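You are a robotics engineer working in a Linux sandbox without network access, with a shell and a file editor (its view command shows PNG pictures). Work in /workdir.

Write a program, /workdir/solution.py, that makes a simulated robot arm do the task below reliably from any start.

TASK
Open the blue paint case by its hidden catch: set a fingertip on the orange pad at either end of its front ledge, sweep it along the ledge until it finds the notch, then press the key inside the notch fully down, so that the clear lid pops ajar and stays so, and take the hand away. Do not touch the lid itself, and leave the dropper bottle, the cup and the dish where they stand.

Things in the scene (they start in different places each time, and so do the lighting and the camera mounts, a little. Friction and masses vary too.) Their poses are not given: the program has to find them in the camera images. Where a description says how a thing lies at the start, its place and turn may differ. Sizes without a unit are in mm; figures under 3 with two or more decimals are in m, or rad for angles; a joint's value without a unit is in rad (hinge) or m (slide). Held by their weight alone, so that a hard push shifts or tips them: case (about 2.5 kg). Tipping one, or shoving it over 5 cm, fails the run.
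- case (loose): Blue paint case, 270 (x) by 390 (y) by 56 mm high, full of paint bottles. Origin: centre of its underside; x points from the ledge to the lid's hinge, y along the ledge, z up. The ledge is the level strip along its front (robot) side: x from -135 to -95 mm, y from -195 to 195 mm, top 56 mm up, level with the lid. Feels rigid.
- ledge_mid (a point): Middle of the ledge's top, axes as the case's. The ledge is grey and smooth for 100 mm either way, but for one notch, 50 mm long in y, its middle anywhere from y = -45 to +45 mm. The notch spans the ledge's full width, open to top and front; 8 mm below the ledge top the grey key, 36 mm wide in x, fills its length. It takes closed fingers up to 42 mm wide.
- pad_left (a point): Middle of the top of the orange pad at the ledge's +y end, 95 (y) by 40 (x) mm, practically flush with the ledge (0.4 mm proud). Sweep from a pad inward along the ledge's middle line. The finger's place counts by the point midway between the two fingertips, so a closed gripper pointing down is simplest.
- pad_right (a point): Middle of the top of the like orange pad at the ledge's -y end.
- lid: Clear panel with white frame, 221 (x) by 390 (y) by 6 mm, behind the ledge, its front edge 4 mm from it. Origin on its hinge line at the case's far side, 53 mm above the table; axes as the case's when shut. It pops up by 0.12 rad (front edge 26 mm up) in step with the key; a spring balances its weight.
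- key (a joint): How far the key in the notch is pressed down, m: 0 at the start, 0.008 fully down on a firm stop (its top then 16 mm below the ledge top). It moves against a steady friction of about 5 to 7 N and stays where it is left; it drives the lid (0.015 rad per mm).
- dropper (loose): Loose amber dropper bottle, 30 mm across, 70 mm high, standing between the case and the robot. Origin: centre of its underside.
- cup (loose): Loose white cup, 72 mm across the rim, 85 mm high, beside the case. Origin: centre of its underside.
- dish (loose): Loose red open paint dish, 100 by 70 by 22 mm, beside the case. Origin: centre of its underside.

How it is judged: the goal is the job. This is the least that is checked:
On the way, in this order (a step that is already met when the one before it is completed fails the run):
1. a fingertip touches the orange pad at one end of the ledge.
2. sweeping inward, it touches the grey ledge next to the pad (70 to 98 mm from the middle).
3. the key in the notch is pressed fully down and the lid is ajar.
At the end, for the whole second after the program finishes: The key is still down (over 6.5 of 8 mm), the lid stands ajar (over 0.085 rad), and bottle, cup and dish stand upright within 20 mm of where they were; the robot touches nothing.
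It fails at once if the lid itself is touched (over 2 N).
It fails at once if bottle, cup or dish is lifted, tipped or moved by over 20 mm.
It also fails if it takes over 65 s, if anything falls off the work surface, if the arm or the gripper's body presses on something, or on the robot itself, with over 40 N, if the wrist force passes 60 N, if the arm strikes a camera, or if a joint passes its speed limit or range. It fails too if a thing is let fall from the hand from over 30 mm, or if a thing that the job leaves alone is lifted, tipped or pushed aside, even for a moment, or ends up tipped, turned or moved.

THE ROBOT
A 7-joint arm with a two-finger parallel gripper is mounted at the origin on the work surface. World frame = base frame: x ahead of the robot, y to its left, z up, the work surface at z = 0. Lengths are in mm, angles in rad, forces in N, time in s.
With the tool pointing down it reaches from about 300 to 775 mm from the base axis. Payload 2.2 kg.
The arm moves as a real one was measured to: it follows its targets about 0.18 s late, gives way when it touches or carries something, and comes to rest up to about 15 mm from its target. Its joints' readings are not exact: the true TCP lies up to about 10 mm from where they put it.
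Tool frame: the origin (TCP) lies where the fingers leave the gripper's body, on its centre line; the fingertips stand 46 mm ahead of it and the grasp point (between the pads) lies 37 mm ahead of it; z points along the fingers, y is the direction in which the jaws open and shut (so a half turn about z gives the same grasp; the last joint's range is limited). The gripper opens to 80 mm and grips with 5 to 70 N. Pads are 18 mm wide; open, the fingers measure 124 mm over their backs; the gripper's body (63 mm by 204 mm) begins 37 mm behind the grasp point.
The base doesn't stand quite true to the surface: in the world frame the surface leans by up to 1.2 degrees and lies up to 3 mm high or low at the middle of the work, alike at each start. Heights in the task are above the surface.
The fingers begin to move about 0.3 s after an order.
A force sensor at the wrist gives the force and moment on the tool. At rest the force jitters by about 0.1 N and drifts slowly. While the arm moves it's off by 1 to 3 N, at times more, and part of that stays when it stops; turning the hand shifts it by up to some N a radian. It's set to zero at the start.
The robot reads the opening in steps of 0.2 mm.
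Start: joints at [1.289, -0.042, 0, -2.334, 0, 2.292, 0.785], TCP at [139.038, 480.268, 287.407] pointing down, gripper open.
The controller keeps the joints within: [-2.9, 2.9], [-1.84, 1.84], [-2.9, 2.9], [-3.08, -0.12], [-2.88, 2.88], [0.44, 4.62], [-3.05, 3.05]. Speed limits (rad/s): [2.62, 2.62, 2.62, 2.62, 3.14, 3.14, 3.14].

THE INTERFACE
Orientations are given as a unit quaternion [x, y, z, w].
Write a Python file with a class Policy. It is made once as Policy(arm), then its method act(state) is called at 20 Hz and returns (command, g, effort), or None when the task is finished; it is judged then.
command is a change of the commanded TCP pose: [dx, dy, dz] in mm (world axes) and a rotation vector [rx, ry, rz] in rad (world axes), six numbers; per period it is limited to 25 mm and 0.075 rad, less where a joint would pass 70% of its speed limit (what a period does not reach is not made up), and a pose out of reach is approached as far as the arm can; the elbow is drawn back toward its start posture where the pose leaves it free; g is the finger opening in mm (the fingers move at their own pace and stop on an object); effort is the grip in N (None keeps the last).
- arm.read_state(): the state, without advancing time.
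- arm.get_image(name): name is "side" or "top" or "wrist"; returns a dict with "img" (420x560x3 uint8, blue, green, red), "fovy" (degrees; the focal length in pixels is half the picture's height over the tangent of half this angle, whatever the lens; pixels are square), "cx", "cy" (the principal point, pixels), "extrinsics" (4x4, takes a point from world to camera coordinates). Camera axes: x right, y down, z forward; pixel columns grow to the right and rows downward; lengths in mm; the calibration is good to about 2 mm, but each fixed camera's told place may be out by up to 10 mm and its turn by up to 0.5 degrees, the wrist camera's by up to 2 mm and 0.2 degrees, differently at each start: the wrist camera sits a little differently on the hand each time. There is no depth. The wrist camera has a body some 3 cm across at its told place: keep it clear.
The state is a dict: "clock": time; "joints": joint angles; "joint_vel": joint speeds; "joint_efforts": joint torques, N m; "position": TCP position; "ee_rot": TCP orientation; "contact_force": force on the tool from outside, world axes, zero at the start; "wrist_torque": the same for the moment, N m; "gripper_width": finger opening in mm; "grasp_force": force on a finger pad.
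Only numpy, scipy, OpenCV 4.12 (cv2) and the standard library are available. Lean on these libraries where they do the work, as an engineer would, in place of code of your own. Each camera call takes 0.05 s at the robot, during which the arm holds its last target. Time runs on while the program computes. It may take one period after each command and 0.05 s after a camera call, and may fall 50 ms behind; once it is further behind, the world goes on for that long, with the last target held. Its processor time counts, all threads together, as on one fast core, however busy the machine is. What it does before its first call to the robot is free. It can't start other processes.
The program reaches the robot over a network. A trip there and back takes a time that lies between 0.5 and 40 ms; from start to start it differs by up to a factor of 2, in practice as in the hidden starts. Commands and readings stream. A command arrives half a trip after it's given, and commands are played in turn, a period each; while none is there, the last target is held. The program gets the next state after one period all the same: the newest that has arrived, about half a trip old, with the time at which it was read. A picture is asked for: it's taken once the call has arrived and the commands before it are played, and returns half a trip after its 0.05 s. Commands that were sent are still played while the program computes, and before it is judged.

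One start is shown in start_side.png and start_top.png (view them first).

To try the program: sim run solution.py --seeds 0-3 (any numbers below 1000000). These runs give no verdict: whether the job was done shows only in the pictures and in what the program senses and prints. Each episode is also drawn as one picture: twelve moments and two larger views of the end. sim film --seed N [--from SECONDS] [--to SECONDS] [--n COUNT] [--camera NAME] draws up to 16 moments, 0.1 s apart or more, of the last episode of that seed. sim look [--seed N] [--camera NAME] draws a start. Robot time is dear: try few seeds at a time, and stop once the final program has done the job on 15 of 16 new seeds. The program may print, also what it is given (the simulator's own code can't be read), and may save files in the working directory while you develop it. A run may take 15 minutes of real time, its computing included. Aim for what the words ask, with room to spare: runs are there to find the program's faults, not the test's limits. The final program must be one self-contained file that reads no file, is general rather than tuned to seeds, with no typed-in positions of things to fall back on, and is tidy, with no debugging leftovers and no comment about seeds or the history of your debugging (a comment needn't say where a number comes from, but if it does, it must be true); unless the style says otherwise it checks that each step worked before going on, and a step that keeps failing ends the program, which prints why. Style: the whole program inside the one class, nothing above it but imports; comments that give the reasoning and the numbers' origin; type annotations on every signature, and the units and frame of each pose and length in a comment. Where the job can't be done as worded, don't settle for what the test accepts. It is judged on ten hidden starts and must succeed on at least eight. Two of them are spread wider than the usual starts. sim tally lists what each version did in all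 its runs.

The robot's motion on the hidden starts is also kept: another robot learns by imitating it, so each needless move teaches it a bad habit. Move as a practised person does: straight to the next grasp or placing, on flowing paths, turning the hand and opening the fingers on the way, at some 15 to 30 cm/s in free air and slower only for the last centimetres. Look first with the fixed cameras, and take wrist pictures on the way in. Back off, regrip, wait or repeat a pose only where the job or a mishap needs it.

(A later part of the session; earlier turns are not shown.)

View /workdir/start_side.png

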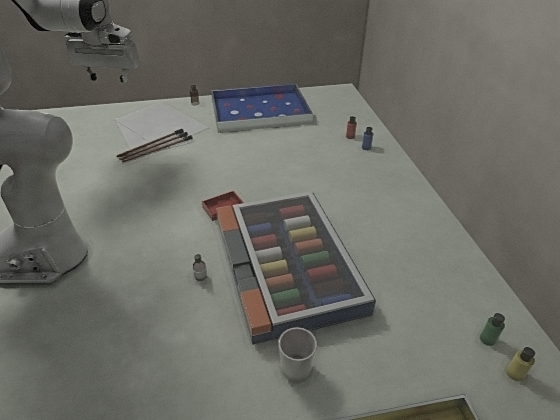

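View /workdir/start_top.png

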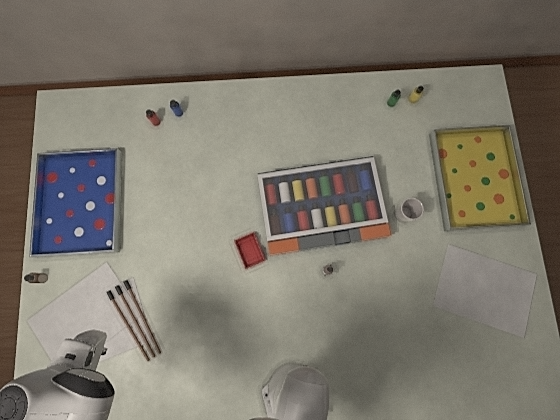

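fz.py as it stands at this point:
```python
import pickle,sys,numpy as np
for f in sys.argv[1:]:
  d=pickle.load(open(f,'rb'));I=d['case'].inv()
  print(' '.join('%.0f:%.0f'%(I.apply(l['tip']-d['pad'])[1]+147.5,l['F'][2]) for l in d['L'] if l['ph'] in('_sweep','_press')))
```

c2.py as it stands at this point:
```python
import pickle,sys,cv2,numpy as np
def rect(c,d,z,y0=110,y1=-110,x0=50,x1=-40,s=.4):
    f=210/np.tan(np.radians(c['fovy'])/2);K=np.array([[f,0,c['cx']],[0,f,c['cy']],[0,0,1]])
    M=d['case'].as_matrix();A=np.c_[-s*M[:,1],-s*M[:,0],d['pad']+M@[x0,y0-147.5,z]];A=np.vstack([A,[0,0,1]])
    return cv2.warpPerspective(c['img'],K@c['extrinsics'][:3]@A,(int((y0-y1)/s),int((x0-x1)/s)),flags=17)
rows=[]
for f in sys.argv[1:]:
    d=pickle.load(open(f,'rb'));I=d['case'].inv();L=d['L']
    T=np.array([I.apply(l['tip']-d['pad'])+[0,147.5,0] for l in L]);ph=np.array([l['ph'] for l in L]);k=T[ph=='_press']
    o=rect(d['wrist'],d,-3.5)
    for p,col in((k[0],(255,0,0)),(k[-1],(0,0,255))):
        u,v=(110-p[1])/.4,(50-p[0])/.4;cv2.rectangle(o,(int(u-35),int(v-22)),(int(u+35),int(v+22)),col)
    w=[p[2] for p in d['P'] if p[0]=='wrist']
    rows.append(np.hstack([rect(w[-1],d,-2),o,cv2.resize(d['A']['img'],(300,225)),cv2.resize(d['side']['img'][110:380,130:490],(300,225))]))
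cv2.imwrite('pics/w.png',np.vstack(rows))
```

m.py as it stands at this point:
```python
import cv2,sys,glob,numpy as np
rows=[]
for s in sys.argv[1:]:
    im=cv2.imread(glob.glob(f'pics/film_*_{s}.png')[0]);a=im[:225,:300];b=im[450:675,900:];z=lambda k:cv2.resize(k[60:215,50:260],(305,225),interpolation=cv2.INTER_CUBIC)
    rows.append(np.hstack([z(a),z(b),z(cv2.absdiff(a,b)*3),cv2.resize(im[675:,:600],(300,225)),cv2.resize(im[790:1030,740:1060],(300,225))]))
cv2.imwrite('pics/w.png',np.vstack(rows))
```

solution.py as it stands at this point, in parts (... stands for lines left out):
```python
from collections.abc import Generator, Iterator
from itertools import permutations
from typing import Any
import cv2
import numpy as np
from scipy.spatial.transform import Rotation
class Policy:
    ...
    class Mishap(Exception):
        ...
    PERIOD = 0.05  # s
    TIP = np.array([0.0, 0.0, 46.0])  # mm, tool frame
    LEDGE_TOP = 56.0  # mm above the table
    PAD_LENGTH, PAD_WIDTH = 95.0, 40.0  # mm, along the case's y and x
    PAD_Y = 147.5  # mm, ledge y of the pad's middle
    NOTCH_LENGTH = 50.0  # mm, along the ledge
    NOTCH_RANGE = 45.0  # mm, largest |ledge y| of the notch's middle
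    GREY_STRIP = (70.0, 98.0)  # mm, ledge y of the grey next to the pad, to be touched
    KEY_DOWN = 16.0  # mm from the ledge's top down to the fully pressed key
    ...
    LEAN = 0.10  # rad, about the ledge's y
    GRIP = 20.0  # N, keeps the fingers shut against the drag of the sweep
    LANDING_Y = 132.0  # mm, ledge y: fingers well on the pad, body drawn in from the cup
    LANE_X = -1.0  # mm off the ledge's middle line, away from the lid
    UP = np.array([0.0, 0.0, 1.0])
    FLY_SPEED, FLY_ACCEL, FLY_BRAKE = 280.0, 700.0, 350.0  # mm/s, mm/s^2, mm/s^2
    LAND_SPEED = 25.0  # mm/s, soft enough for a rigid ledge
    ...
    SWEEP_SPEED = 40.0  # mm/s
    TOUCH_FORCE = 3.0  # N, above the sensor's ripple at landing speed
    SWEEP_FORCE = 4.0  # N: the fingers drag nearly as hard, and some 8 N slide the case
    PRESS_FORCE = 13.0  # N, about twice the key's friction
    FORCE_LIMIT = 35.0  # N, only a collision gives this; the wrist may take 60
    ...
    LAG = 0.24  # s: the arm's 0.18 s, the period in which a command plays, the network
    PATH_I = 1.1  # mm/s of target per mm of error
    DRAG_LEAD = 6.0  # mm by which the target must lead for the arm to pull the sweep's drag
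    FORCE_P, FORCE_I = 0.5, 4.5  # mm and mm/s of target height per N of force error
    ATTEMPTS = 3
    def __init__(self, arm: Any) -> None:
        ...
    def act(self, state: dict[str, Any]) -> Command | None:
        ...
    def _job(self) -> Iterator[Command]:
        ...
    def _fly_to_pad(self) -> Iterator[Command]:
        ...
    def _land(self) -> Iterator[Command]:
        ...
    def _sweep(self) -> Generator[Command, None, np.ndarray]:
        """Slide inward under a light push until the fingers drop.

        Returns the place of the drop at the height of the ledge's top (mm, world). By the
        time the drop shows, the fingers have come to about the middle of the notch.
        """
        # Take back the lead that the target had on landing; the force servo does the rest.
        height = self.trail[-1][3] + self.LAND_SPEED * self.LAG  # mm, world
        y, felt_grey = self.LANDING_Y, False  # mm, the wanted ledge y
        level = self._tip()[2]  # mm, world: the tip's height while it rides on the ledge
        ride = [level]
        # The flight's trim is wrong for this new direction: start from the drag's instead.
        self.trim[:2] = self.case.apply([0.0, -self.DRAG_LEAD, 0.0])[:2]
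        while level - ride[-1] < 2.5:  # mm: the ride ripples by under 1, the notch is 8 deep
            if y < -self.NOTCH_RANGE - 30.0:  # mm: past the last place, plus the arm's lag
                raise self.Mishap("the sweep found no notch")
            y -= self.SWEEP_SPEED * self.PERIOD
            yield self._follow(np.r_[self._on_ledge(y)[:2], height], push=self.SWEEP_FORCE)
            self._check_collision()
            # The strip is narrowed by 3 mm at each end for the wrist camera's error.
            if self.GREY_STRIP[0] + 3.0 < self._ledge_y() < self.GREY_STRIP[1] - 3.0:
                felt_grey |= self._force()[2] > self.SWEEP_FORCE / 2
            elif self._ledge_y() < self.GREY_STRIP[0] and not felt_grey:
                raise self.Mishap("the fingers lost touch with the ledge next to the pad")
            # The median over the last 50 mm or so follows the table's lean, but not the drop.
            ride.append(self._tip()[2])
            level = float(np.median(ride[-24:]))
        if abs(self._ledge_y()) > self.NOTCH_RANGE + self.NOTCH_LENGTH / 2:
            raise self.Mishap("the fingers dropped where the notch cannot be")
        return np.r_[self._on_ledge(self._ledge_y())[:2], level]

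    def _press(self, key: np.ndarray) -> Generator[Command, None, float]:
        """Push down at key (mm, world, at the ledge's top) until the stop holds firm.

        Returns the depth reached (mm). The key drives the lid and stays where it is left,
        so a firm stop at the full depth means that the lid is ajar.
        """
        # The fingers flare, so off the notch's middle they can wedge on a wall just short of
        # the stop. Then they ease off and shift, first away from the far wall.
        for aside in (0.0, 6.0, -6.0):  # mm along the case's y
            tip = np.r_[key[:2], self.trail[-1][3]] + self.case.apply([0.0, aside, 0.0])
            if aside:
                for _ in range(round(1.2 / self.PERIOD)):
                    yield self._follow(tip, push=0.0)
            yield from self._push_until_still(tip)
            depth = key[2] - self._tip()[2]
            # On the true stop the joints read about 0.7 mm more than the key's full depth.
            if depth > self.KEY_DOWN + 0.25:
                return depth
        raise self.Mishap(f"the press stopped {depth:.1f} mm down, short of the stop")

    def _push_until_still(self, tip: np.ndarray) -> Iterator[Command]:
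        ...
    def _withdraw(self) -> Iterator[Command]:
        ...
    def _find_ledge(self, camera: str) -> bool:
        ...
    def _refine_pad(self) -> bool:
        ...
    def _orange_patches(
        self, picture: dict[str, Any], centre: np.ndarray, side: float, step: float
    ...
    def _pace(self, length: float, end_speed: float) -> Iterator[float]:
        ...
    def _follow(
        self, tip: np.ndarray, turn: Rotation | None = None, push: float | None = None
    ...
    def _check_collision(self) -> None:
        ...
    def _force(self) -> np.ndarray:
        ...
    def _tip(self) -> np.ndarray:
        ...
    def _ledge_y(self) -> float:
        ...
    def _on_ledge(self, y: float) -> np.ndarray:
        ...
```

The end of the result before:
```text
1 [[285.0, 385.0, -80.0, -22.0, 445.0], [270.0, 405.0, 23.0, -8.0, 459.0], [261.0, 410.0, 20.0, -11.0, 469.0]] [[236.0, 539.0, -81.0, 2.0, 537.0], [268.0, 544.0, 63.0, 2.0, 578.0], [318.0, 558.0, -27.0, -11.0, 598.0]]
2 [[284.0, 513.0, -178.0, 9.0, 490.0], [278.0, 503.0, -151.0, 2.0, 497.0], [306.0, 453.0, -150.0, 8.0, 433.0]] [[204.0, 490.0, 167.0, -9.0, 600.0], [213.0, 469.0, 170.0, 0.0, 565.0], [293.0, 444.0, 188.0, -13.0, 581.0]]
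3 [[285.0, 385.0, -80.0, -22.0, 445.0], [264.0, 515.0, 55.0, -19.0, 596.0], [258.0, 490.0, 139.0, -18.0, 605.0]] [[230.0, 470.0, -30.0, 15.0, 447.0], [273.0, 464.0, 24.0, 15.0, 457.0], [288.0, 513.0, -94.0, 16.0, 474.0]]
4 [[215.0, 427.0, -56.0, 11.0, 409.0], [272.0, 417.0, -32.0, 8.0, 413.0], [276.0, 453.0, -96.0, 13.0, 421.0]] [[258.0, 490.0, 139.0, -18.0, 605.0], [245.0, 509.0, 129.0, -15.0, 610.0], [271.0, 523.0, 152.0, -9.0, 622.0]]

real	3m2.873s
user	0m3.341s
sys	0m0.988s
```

```bash
cd /workdir; cat >> summ.py <<'E'
    from scipy.spatial.transform import Rotation as R
    W=d['case']*R.from_euler('xy',[np.pi,-.1]);Q=np.array([l['st']['joints'] for l in L])
    print('    q4min %.2f q6max %.2f |q5| %.2f roterr'%(Q[:,3].min(),Q[:,5].max(),abs(Q[:,4]).max()),*[np.degrees(I.apply((R.from_quat(L[j]['st']['ee_rot'])*W.inv()).as_rotvec())).round(1) for j in(i,np.where(pr)[0][-1])])
E
cat solution.py devtail.py > dev.py; sim run dev.py --seeds 111,285,215,284,271,293 | tee out.txt | grep -v -e find -e drawn -e printed -e pkl; F=$(grep -o '/workdir/data/r.*pkl' out.txt); python3 summ.py $F; python3 fz.py $F; python3 c2.py $F
```

View /workdir/pics/w.png

```text
seed 111: ran (10.01 s)
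  peaks (forces smoothed over 0.04 s; joint_speed as a share of its limit): {'wrist_N': 20.1, 'joint_speed': 0.29}
    refine True [430.6  -8.6  64.1] 4.84
    refine True [428.2  -9.8  63.1] 4.89
    Done: the key met its stop 16.7 mm below the ledge's top.
seed 285: ran (10.99 s)
  peaks (forces smoothed over 0.04 s; joint_speed as a share of its limit): {'wrist_N': 17.5, 'joint_speed': 0.31}
    refine True [443.6  37.9  63.6] -10.64
    refine True [441.8  36.8  63. ] -10.53
    Done: the key met its stop 16.4 mm below the ledge's top.
seed 215: ran (10.36 s)
  peaks (forces smoothed over 0.04 s; joint_speed as a share of its limit): {'wrist_N': 19.5, 'joint_speed': 0.28}
    refine True [425.2  76.2  64.9] 9.46
    refine True [423.1  74.1  62.9] 9.67
    Done: the key met its stop 16.6 mm below the ledge's top.
seed 284: ran (11.09 s)
  peaks (forces smoothed over 0.04 s; joint_speed as a share of its limit): {'wrist_N': 16.79, 'joint_speed': 0.25}
    refine True [504.7 -33.3  68.4] 11.14
    refine True [502.6 -35.6  64.4] 11.04
    Done: the key met its stop 16.7 mm below the ledge's top.
seed 271: ran (10.82 s)
  peaks (forces smoothed over 0.04 s; joint_speed as a share of its limit): {'wrist_N': 18.42, 'joint_speed': 0.3}
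    refine True [530.9 292.4  66.5] -5.49
    refine True [529.7 291.   65.9] -5.36
    Done: the key met its stop 16.5 mm below the ledge's top.
seed 293: ran (8.87 s)
  peaks (forces smoothed over 0.04 s; joint_speed as a share of its limit): {'wrist_N': 17.54, 'joint_speed': 0.31}
    refine True [477.9 303.4  61.5] -6.12
    refine True [476.5 303.   63. ] -5.8
    Done: the key met its stop 16.7 mm below the ledge's top.
6 run
land [ -4.4 132.8  -1.9] vz 17 x[-10.1 0.5] Fz70-98[0.7 7.4] Fxy sw 7.5 pr 8.1 key [ -4.4  21.1 -19.3] depth 16.7 t [3.8, 6.5, 7.3] 8.5 vy [21. 42. 60.] shift [ 0.3 -1.1] hid
    q4min -2.72 q6max 3.01 |q5| 0.33 roterr [ 0.1  0.6 -0.5] [-0.4 -0.6 -1. ]
land [ -5.2 131.4  -1.8] vz 16 x[-13.4 4.3] Fz70-98[4.1 6.3] Fxy sw 6.1 pr 10.6 key [ -7.8 -24.  -19.2] depth 16.4 t [3.6, 7.5, 8.3] 9.5 vy [29. 40. 58.] shift [ 0.4 -1. ] hid
    q4min -2.82 q6max 3.06 |q5| 0.16 roterr [-0.3  0.5 -0.5] [-0.1 -0.1 -0.8]
land [ -4.7 132.5  -1.5] vz 16 x[-10.7 0.1] Fz70-98[2.7 4.2] Fxy sw 9.4 pr 8.6 key [ -4.4  -1.8 -18.9] depth 16.7 t [3.4, 6.8, 7.7] 8.9 vy [28. 41. 52.] shift [-0.1 -1.7] hid
    q4min -2.72 q6max 3.02 |q5| 0.24 roterr [-0.1  0.6 -0.5] [-0.3 -0.6 -0.9]
land [ -1.7 134.5  -3.2] vz 12 x[-10.5 0.6] Fz70-98[2.4 4.3] Fxy sw 5.2 pr 7.6 key [ -4.5 -12.1 -20.8] depth 16.7 t [3.9, 7.5, 8.4] 9.6 vy [23. 41. 48.] shift hid hid
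    q4min -2.49 q6max 2.84 |q5| 0.32 roterr [ 0.1  0.7 -0.7] [-0.5 -0.4 -0.7]
land [ -1.6 134.8  -2.5] vz 15 x[-11.0 2.9] Fz70-98[3.3 4.3] Fxy sw 5.7 pr 9.9 key [ -5.8 -28.6 -20.8] depth 16.6 t [3.2, 7.2, 8.1] 9.3 vy [37. 41. 46.] shift hid hid
    q4min -2.50 q6max 2.88 |q5| 0.06 roterr [-0.8  0.3 -0.8] [-0.1  0.1 -0.6]
land [ -1.7 133.9   0.7] vz 12 x[-10.6 2.9] Fz70-98[3.4 4.3] Fxy sw 4.6 pr 10.5 key [ -5.   33.8 -17.4] depth 16.7 t [2.8, 5.2, 6.2] 7.4 vy [33. 42. 47.] shift hid [ 0.8 -0.4]
    q4min -2.56 q6max 2.91 |q5| 0.09 roterr [-1.1  0.1 -0.6] [-0.2  0.1 -0.8]
133:5 133:11 133:14 133:7 132:2 131:1 129:0 127:0 124:0 121:0 118:1 115:1 113:1 111:1 110:2 109:3 108:4 107:3 106:3 104:2 102:2 100:2 98:7 97:4 95:3 94:1 91:3 88:4 86:5 84:5 82:3 80:3 78:3 75:4 73:4 71:4 69:4 67:4 65:5 63:4 61:4 59:4 56:4 54:3 52:4 50:3 48:4 46:5 45:4 44:5 42:3 40:3 37:3 34:1 30:0 27:0 23:1 20:0 20:1 20:5 21:5 21:5 21:6 21:6 21:6 21:6 21:6 21:6 21:7 21:18 21:19
131:13 132:7 131:9 131:2 131:1 129:1 127:2 125:2 123:2 121:2 118:3 117:3 115:2 113:3 112:3 110:3 108:3 107:3 105:3 103:3 102:4 100:4 98:4 97:6 95:5 94:6 93:6 92:5 90:5 88:5 85:5 82:5 79:4 76:4 74:5 71:5 68:5 66:4 64:4 61:4 59:5 57:4 55:5 53:4 51:4 49:4 47:4 45:4 43:5 41:4 39:4 37:4 35:4 33:4 31:4 29:4 27:4 25:4 23:4 21:4 19:4 17:4 15:4 13:4 11:4 9:4 7:2 4:3 2:3 -0:2 -2:2 -4:2 -7:1 -10:-1 -13:0 -16:0 -18:-0 -20:1 -22:0 -24:0 -26:-1 -26:0 -25:-0 -24:5 -24:5 -24:5 -24:5 -24:5 -24:5 -24:5 -24:6 -24:26 -24:15 -24:14
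132:21 133:14 132:12 132:3 131:2 130:1 128:1 125:1 122:1 119:1 116:2 114:2 113:2 111:2 109:2 108:1 106:2 104:3 103:2 101:3 100:2 98:2 97:4 95:3 94:4 93:3 91:3 89:3 86:4 84:4 82:4 80:3 78:4 76:4 73:4 71:4 69:4 67:4 65:4 63:3 61:3 59:4 57:5 55:4 53:4 51:4 49:5 47:4 45:3 42:3 40:4 38:4 36:4 34:4 32:4 30:5 28:4 26:2 24:4 22:4 20:5 19:4 17:3 15:3 12:3 9:1 6:1 3:2 -0:1 -3:1 -4:1 -2:7 -2:6 -2:6 -2:6 -2:6 -2:6 -2:6 -2:6 -2:6 -2:7 -2:6 -2:19 -2:19 -2:19
134:6 134:9 134:9 134:3 133:1 131:1 129:1 126:2 124:2 121:1 119:0 117:-0 114:-0 112:2 110:3 109:2 108:2 107:2 105:2 104:2 102:3 101:5 99:3 98:3 96:2 93:4 91:4 89:4 87:4 84:4 82:4 80:3 77:4 75:4 73:4 71:3 69:4 67:4 65:4 63:4 61:4 59:4 57:4 55:4 53:4 51:4 49:4 46:4 44:5 42:5 40:4 38:4 36:4 34:4 32:4 30:4 28:4 26:4 24:4 22:4 20:3 18:4 16:3 14:3 12:6 11:4 9:5 8:3 5:4 3:4 1:1 -3:1 -6:1 -10:1 -13:0 -14:1 -13:5 -13:5 -12:5 -12:5 -12:5 -12:5 -12:6 -12:6 -12:6 -12:6 -12:15 -12:15 -12:16
135:7 135:9 135:8 134:3 134:2 132:2 130:4 128:3 127:4 125:3 123:4 121:4 119:4 117:3 115:4 112:3 110:4 108:5 106:4 104:3 101:3 99:3 97:4 95:4 93:4 92:4 90:3 87:4 85:4 83:4 81:3 78:3 76:3 74:3 72:4 70:4 68:4 66:4 64:4 62:3 60:4 58:4 56:4 54:4 52:4 50:4 48:4 46:4 44:4 42:5 40:3 38:3 36:4 34:5 32:4 30:4 28:4 26:4 24:4 22:4 19:3 17:4 15:4 13:4 11:4 9:3 7:4 6:5 4:4 2:4 -0:4 -2:4 -5:4 -6:4 -8:3 -10:3 -12:4 -14:3 -16:1 -20:0 -24:1 -28:0 -32:1 -34:1 -33:1 -31:1 -29:5 -29:5 -29:5 -29:5 -29:5 -29:6 -29:6 -29:6 -29:6 -29:6 -29:21 -29:17 -29:17
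134:4 134:7 134:7 134:2 133:2 132:2 130:4 128:3 127:3 125:3 124:3 122:3 120:3 118:3 116:3 114:3 111:4 109:3 107:3 105:3 103:3 101:4 99:4 97:4 95:3 93:3 91:3 89:4 86:4 84:4 82:4 79:4 77:4 75:4 72:4 70:4 68:4 66:4 64:4 62:3 60:4 58:3 56:3 54:4 53:4 51:3 49:2 45:-0 41:-0 36:-1 32:-1 30:-0 31:1 32:3 33:2 34:5 34:5 34:5 34:5 34:5 34:6 34:6 34:5 34:6 34:17 34:15 34:15
```

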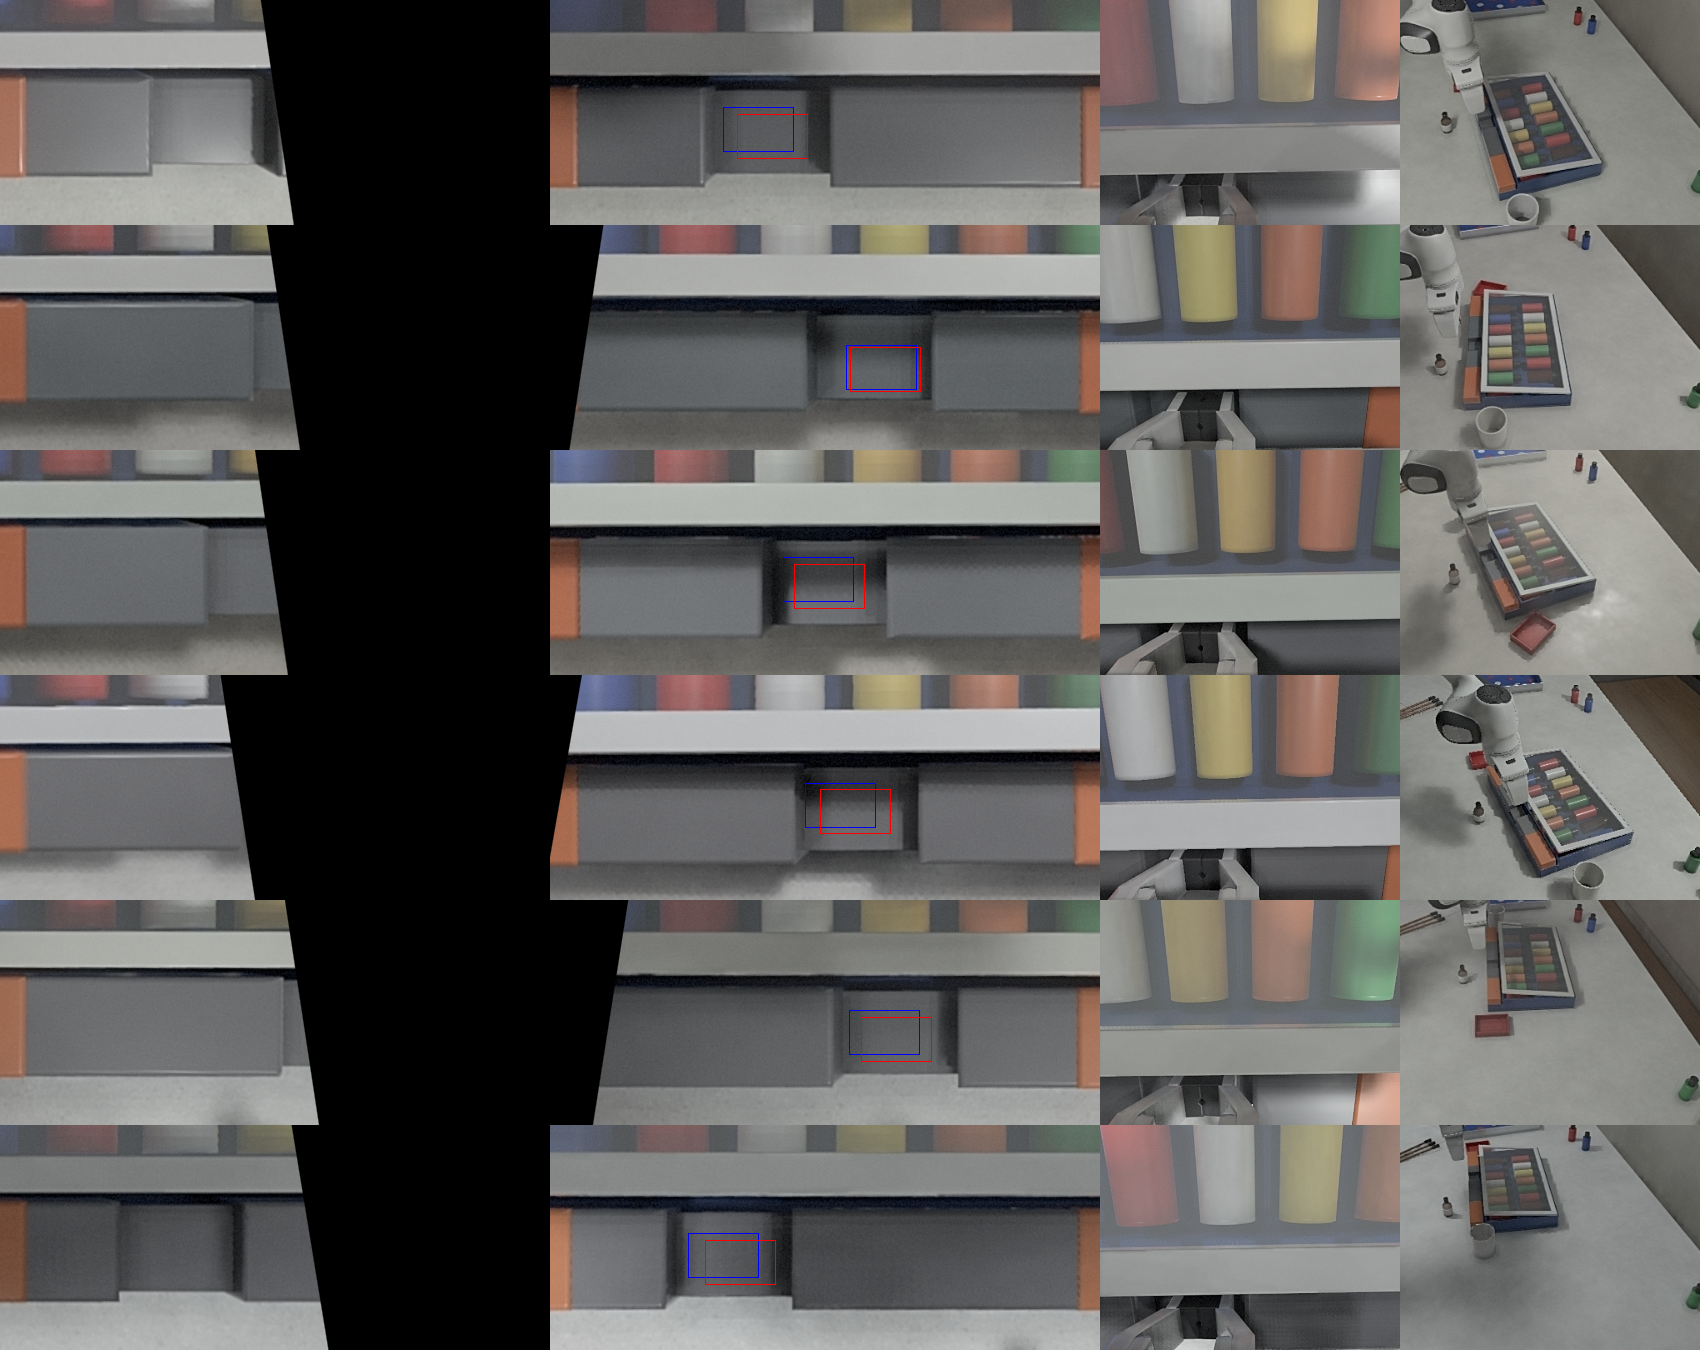

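```bash
cd /workdir; python3 - <<'E'
s=open('solution.py').read()
def r(a,b):
    global s
    assert s.count(a)==1,a
    s=s.replace(a,b)
r("about 0.7 mm more","about 0.6 mm more");r("self.KEY_DOWN + 0.25","self.KEY_DOWN + 0.1")
r('''        # Take back the lead that the target had on landing; the force servo does the rest.
        height = self.trail[-1][3] + self.LAND_SPEED * self.LAG  # mm, world
''','''        # Take back 4 of the 6 mm by which the target led on landing (speed times lag); from
        # here on the force servo sets the height.
        height = self.trail[-1][3] + 4.0  # mm, world
''')
open('solution.py','w').write(s)
E
for o in -11 13; do (cat solution.py devtail.py; cat <<E
    def _press(s,key):
        key=key+s.case.apply([0,$o,0])
        for _ in range(16): yield s._follow(np.r_[key[:2],s.trail[-1][3]],push=0.0)
        return (yield from super()._press(key))
    def _push_until_still(s,tip):
        yield from super()._push_until_still(tip); print('still at',s._ledge_y(),s._tip()[2]-s.pad[2],s.state['clock'])
E
) > dev1.py; sim run dev1.py --seeds 2 | tee out.txt | grep -v -e find -e drawn -e refine; done
```

```text
seed 2: ran (10.78 s)
  peaks (forces smoothed over 0.04 s; joint_speed as a share of its limit): {'wrist_N': 17.6, 'joint_speed': 0.3}
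  printed:
    still at -0.15943198296977812 -19.041272391549654 8.0917
    Done: the key met its stop 16.6 mm below the ledge's top.
    /workdir/data/r1799224917676600344.pkl
1 run
seed 2: ran (10.73 s)
  peaks (forces smoothed over 0.04 s; joint_speed as a share of its limit): {'wrist_N': 15.42, 'joint_speed': 0.3}
  printed:
    still at 19.250207309718746 -18.772533143847966 8.0417
    Done: the key met its stop 16.3 mm below the ledge's top.
    /workdir/data/r1799224925838834313.pkl
1 run
```

```bash
cd /workdir; sed -i 's/apply(\[0,13,0\])/apply([0,-19,0])/' dev1.py; sim run dev1.py --seeds 111 | tee out.txt | grep -v -e find -e drawn -e refine; python3 summ.py $(grep -o '/workdir/data/r.*pkl' out.txt)
```

```text
seed 111: ran (12.91 s)
  peaks (forces smoothed over 0.04 s; joint_speed as a share of its limit): {'wrist_N': 16.32, 'joint_speed': 0.29}
  printed:
    still at 10.782852280586212 -15.464779715685452 8.175
    still at 14.763772047719499 -19.301567598945716 10.225
    Done: the key met its stop 16.7 mm below the ledge's top.
    /workdir/data/r1799224940152848159.pkl
1 run
land [ -4.4 132.8  -1.9] vz 17 x[-10.1 0.4] Fz70-98[0.8 7.3] Fxy sw 7.7 pr 6.2 key [ -1.4  14.8 -19.4] depth 16.8 t [3.8, 6.5, 10.2] 11.4 vy [22. 42. 59.] shift [-3.1 -0.8] hid
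    q4min -2.72 q6max 2.99 |q5| 0.33 roterr [ 0.1  0.6 -0.5] [ 0.  -0.2  0.7]
```

```bash
cd /workdir; sim run solution.py --seeds 500-507 | grep -v -e drawn -e printed; python3 m.py $(seq 500 507); cp pics/w.png pics/w1.png
```

View /workdir/pics/w1.png

```text
seed 500: ran (9.95 s)
  peaks (forces smoothed over 0.04 s; joint_speed as a share of its limit): {'wrist_N': 17.85, 'joint_speed': 0.28}
    Done: the key met its stop 16.5 mm below the ledge's top.
seed 501: ran (9.35 s)
  peaks (forces smoothed over 0.04 s; joint_speed as a share of its limit): {'wrist_N': 16.61, 'joint_speed': 0.24}
    Done: the key met its stop 16.5 mm below the ledge's top.
seed 502: ran (10.3 s)
  peaks (forces smoothed over 0.04 s; joint_speed as a share of its limit): {'wrist_N': 19.72, 'joint_speed': 0.27}
    Done: the key met its stop 16.6 mm below the ledge's top.
seed 503: ran (9.11 s)
  peaks (forces smoothed over 0.04 s; joint_speed as a share of its limit): {'wrist_N': 17.46, 'joint_speed': 0.26}
    Done: the key met its stop 16.6 mm below the ledge's top.
seed 504: ran (9.1 s)
  peaks (forces smoothed over 0.04 s; joint_speed as a share of its limit): {'wrist_N': 16.1, 'joint_speed': 0.27}
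    Done: the key met its stop 16.6 mm below the ledge's top.
seed 505: ran (9.28 s)
  peaks (forces smoothed over 0.04 s; joint_speed as a share of its limit): {'wrist_N': 16.66, 'joint_speed': 0.24}
    Done: the key met its stop 16.5 mm below the ledge's top.
seed 506: ran (10.11 s)
  peaks (forces smoothed over 0.04 s; joint_speed as a share of its limit): {'wrist_N': 15.7, 'joint_speed': 0.26}
    Done: the key met its stop 16.5 mm below the ledge's top.
seed 507: ran (11.23 s)
  peaks (forces smoothed over 0.04 s; joint_speed as a share of its limit): {'wrist_N': 20.33, 'joint_speed': 0.28}
    Done: the key met its stop 16.7 mm below the ledge's top.
8 run
```

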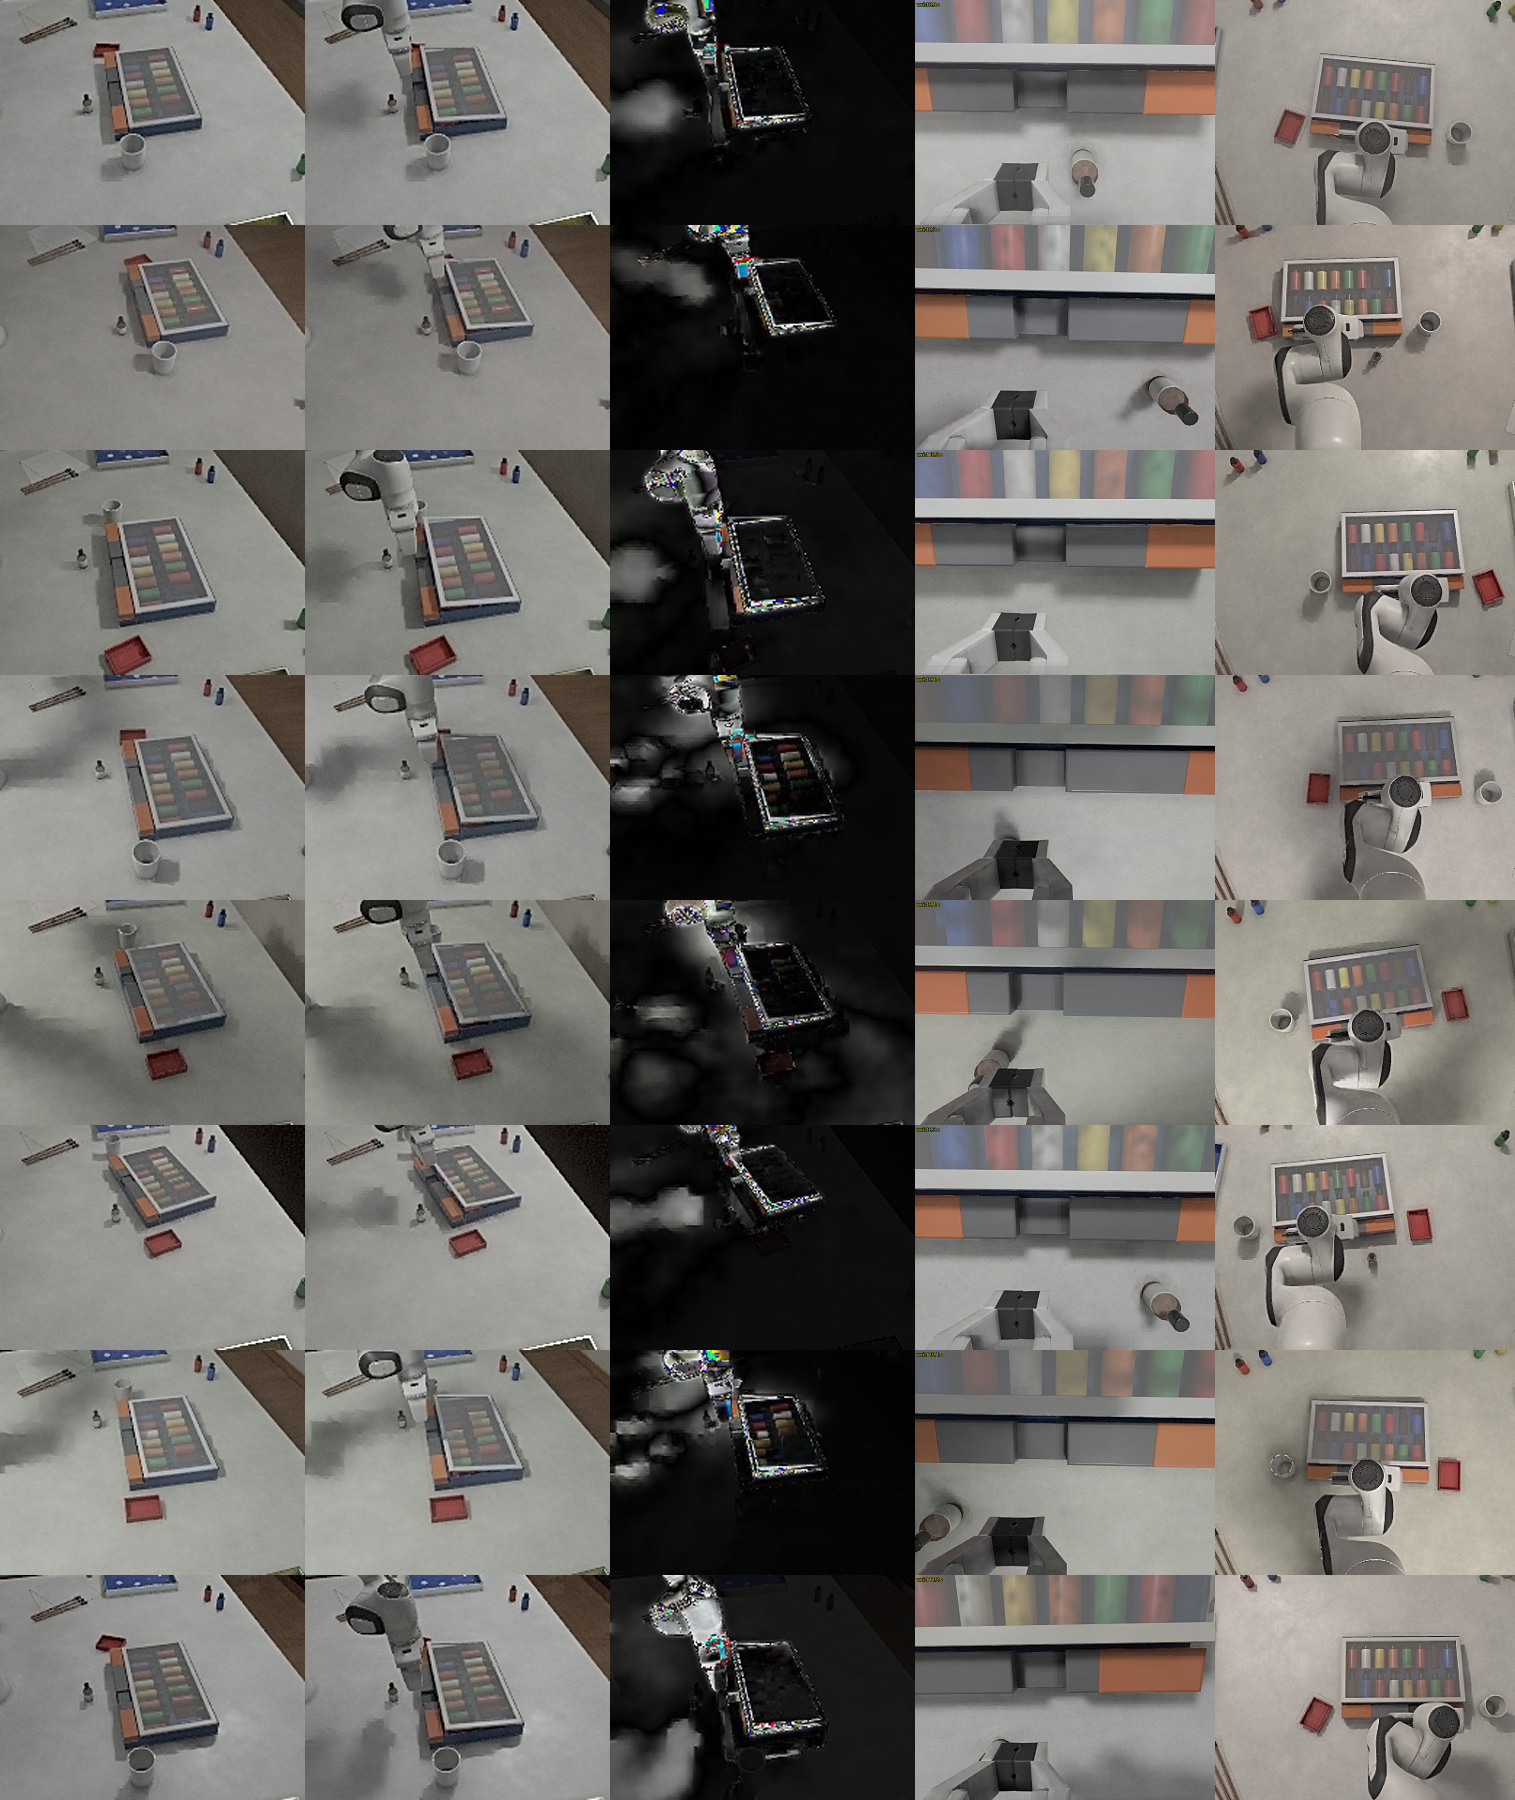

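```bash
cd /workdir; sim run solution.py --seeds 508-515 | grep -v -e drawn -e printed; python3 m.py $(seq 508 515); sim tally | tail -4; awk 'length>100' solution.py; sed -n 40,70p solution.py
```

View /workdir/pics/w.png

```text
seed 508: ran (10.61 s)
  peaks (forces smoothed over 0.04 s; joint_speed as a share of its limit): {'wrist_N': 15.93, 'joint_speed': 0.29}
    Done: the key met its stop 16.4 mm below the ledge's top.
seed 509: ran (8.54 s)
  peaks (forces smoothed over 0.04 s; joint_speed as a share of its limit): {'wrist_N': 20.3, 'joint_speed': 0.32}
    Done: the key met its stop 16.6 mm below the ledge's top.
seed 510: ran (11.29 s)
  peaks (forces smoothed over 0.04 s; joint_speed as a share of its limit): {'wrist_N': 16.81, 'joint_speed': 0.27}
    Done: the key met its stop 16.5 mm below the ledge's top.
seed 511: ran (9.8 s)
  peaks (forces smoothed over 0.04 s; joint_speed as a share of its limit): {'wrist_N': 16.2, 'joint_speed': 0.28}
    Done: the key met its stop 16.3 mm below the ledge's top.
seed 512: ran (10.2 s)
  peaks (forces smoothed over 0.04 s; joint_speed as a share of its limit): {'wrist_N': 17.18, 'joint_speed': 0.31}
    Done: the key met its stop 16.5 mm below the ledge's top.
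seed 513: ran (11.01 s)
  peaks (forces smoothed over 0.04 s; joint_speed as a share of its limit): {'wrist_N': 15.22, 'joint_speed': 0.26}
    Done: the key met its stop 16.5 mm below the ledge's top.
seed 514: ran (9.29 s)
  peaks (forces smoothed over 0.04 s; joint_speed as a share of its limit): {'wrist_N': 16.63, 'joint_speed': 0.28}
    Done: the key met its stop 16.6 mm below the ledge's top.
seed 515: ran (9.75 s)
  peaks (forces smoothed over 0.04 s; joint_speed as a share of its limit): {'wrist_N': 18.15, 'joint_speed': 0.27}
    Done: the key met its stop 16.6 mm below the ledge's top.
8 run
version 15, dev1.py: 1 runs, on seeds 2; peak wrist force 18 N, highest fall 0 mm, largest shift of a thing to be left alone 0 mm
version 16, dev1.py: 1 runs, on seeds 2; peak wrist force 15 N, highest fall 0 mm, largest shift of a thing to be left alone 0 mm
version 17, dev1.py: 1 runs, on seeds 111; peak wrist force 16 N, highest fall 0 mm, largest shift of a thing to be left alone 0 mm
version 18, solution.py as it stands: 16 runs, on seeds 500-515; peak wrist force 20 N, highest fall 0 mm, largest shift of a thing to be left alone 0 mm

    # The jaws lie along the ledge. Upright, the gripper's body would clear the popped lid
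    # by only 4 mm (46 mm fingers - 16 mm notch - 26 mm pop). Leaning it toward the robot
    # makes that about 8 mm, and over the pad it still passes some 14 mm above the cup.
    # More lean would straighten the wrist into its singular pose when the case is near.
    LEAN = 0.10  # rad, about the ledge's y
    GRIP = 20.0  # N, keeps the fingers shut against the drag of the sweep
    LANDING_Y = 132.0  # mm, ledge y: fingers well on the pad, body drawn in from the cup
    LANE_X = -1.0  # mm off the ledge's middle line, away from the lid
    UP = np.array([0.0, 0.0, 1.0])

    FLY_SPEED, FLY_ACCEL, FLY_BRAKE = 280.0, 700.0, 350.0  # mm/s, mm/s^2, mm/s^2
    LAND_SPEED = 25.0  # mm/s, soft enough for a rigid ledge
    # Slow enough to follow the pad's 0.4 mm step down, and to stop inside the notch.
    SWEEP_SPEED = 40.0  # mm/s
    TOUCH_FORCE = 3.0  # N, above the sensor's ripple at landing speed
    SWEEP_FORCE = 4.0  # N: the fingers drag nearly as hard, and some 8 N slide the case
    PRESS_FORCE = 13.0  # N, about twice the key's friction
    FORCE_LIMIT = 35.0  # N, only a collision gives this; the wrist may take 60

    # Joint friction holds the arm some 7 mm off its target, to a side that changes with
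    # the direction of travel, so the tip is servoed onto the path, allowing for the lag.
    # Both servos are mild: high gains make the dragging fingers stick and hop.
    LAG = 0.24  # s: the arm's 0.18 s, the period in which a command plays, the network
    PATH_I = 1.1  # mm/s of target per mm of error
    DRAG_LEAD = 6.0  # mm by which the target must lead for the arm to pull the sweep's drag
    FORCE_P, FORCE_I = 0.5, 4.5  # mm and mm/s of target height per N of force error
    ATTEMPTS = 3

    def __init__(self, arm: Any) -> None:
        self.arm = arm
```

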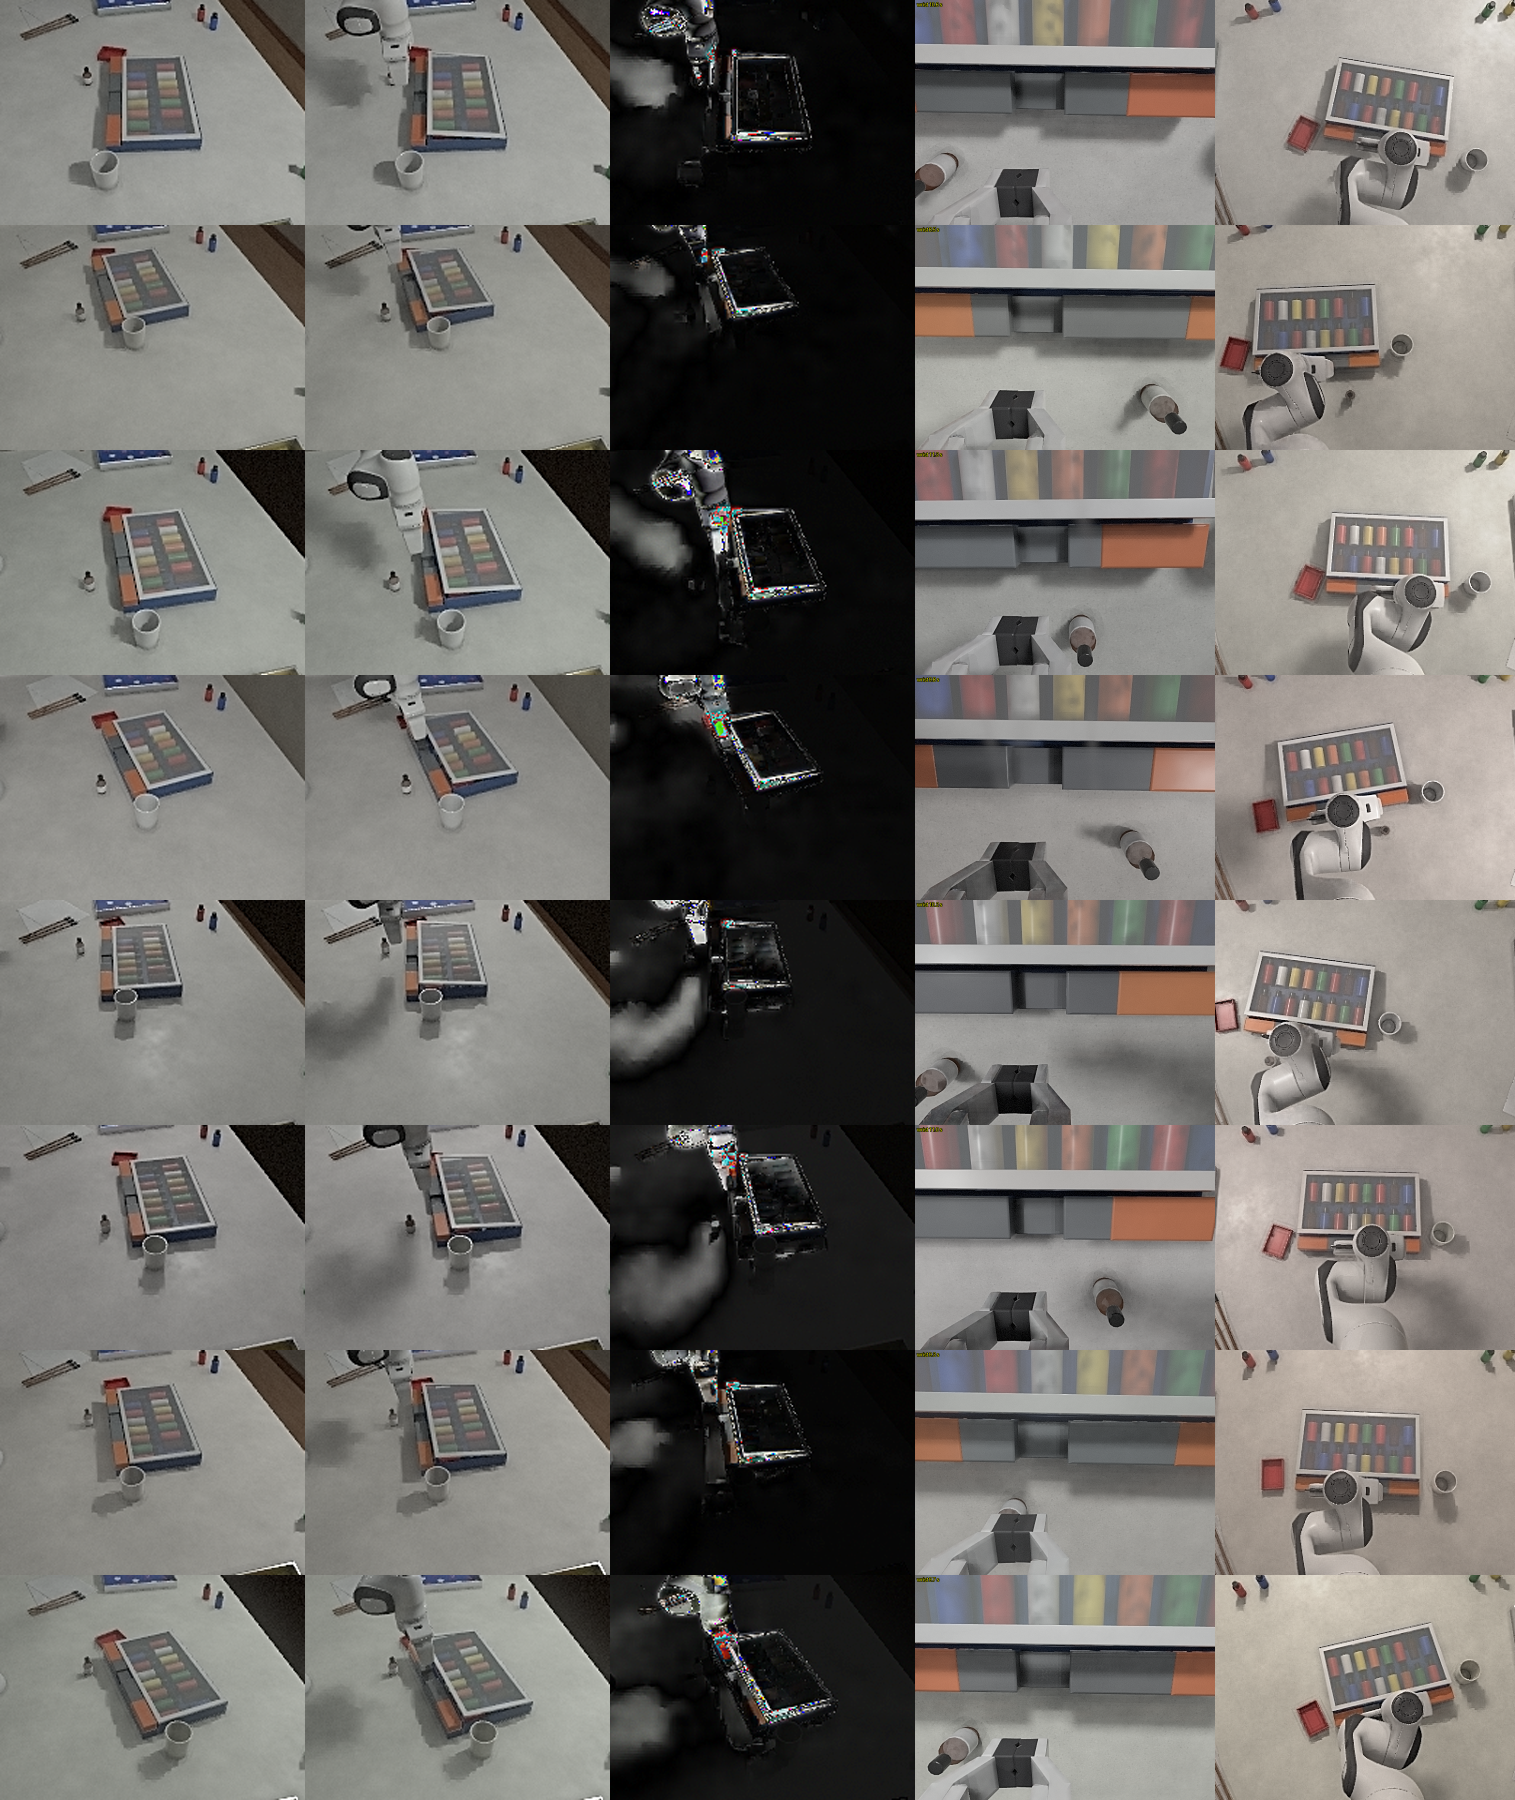

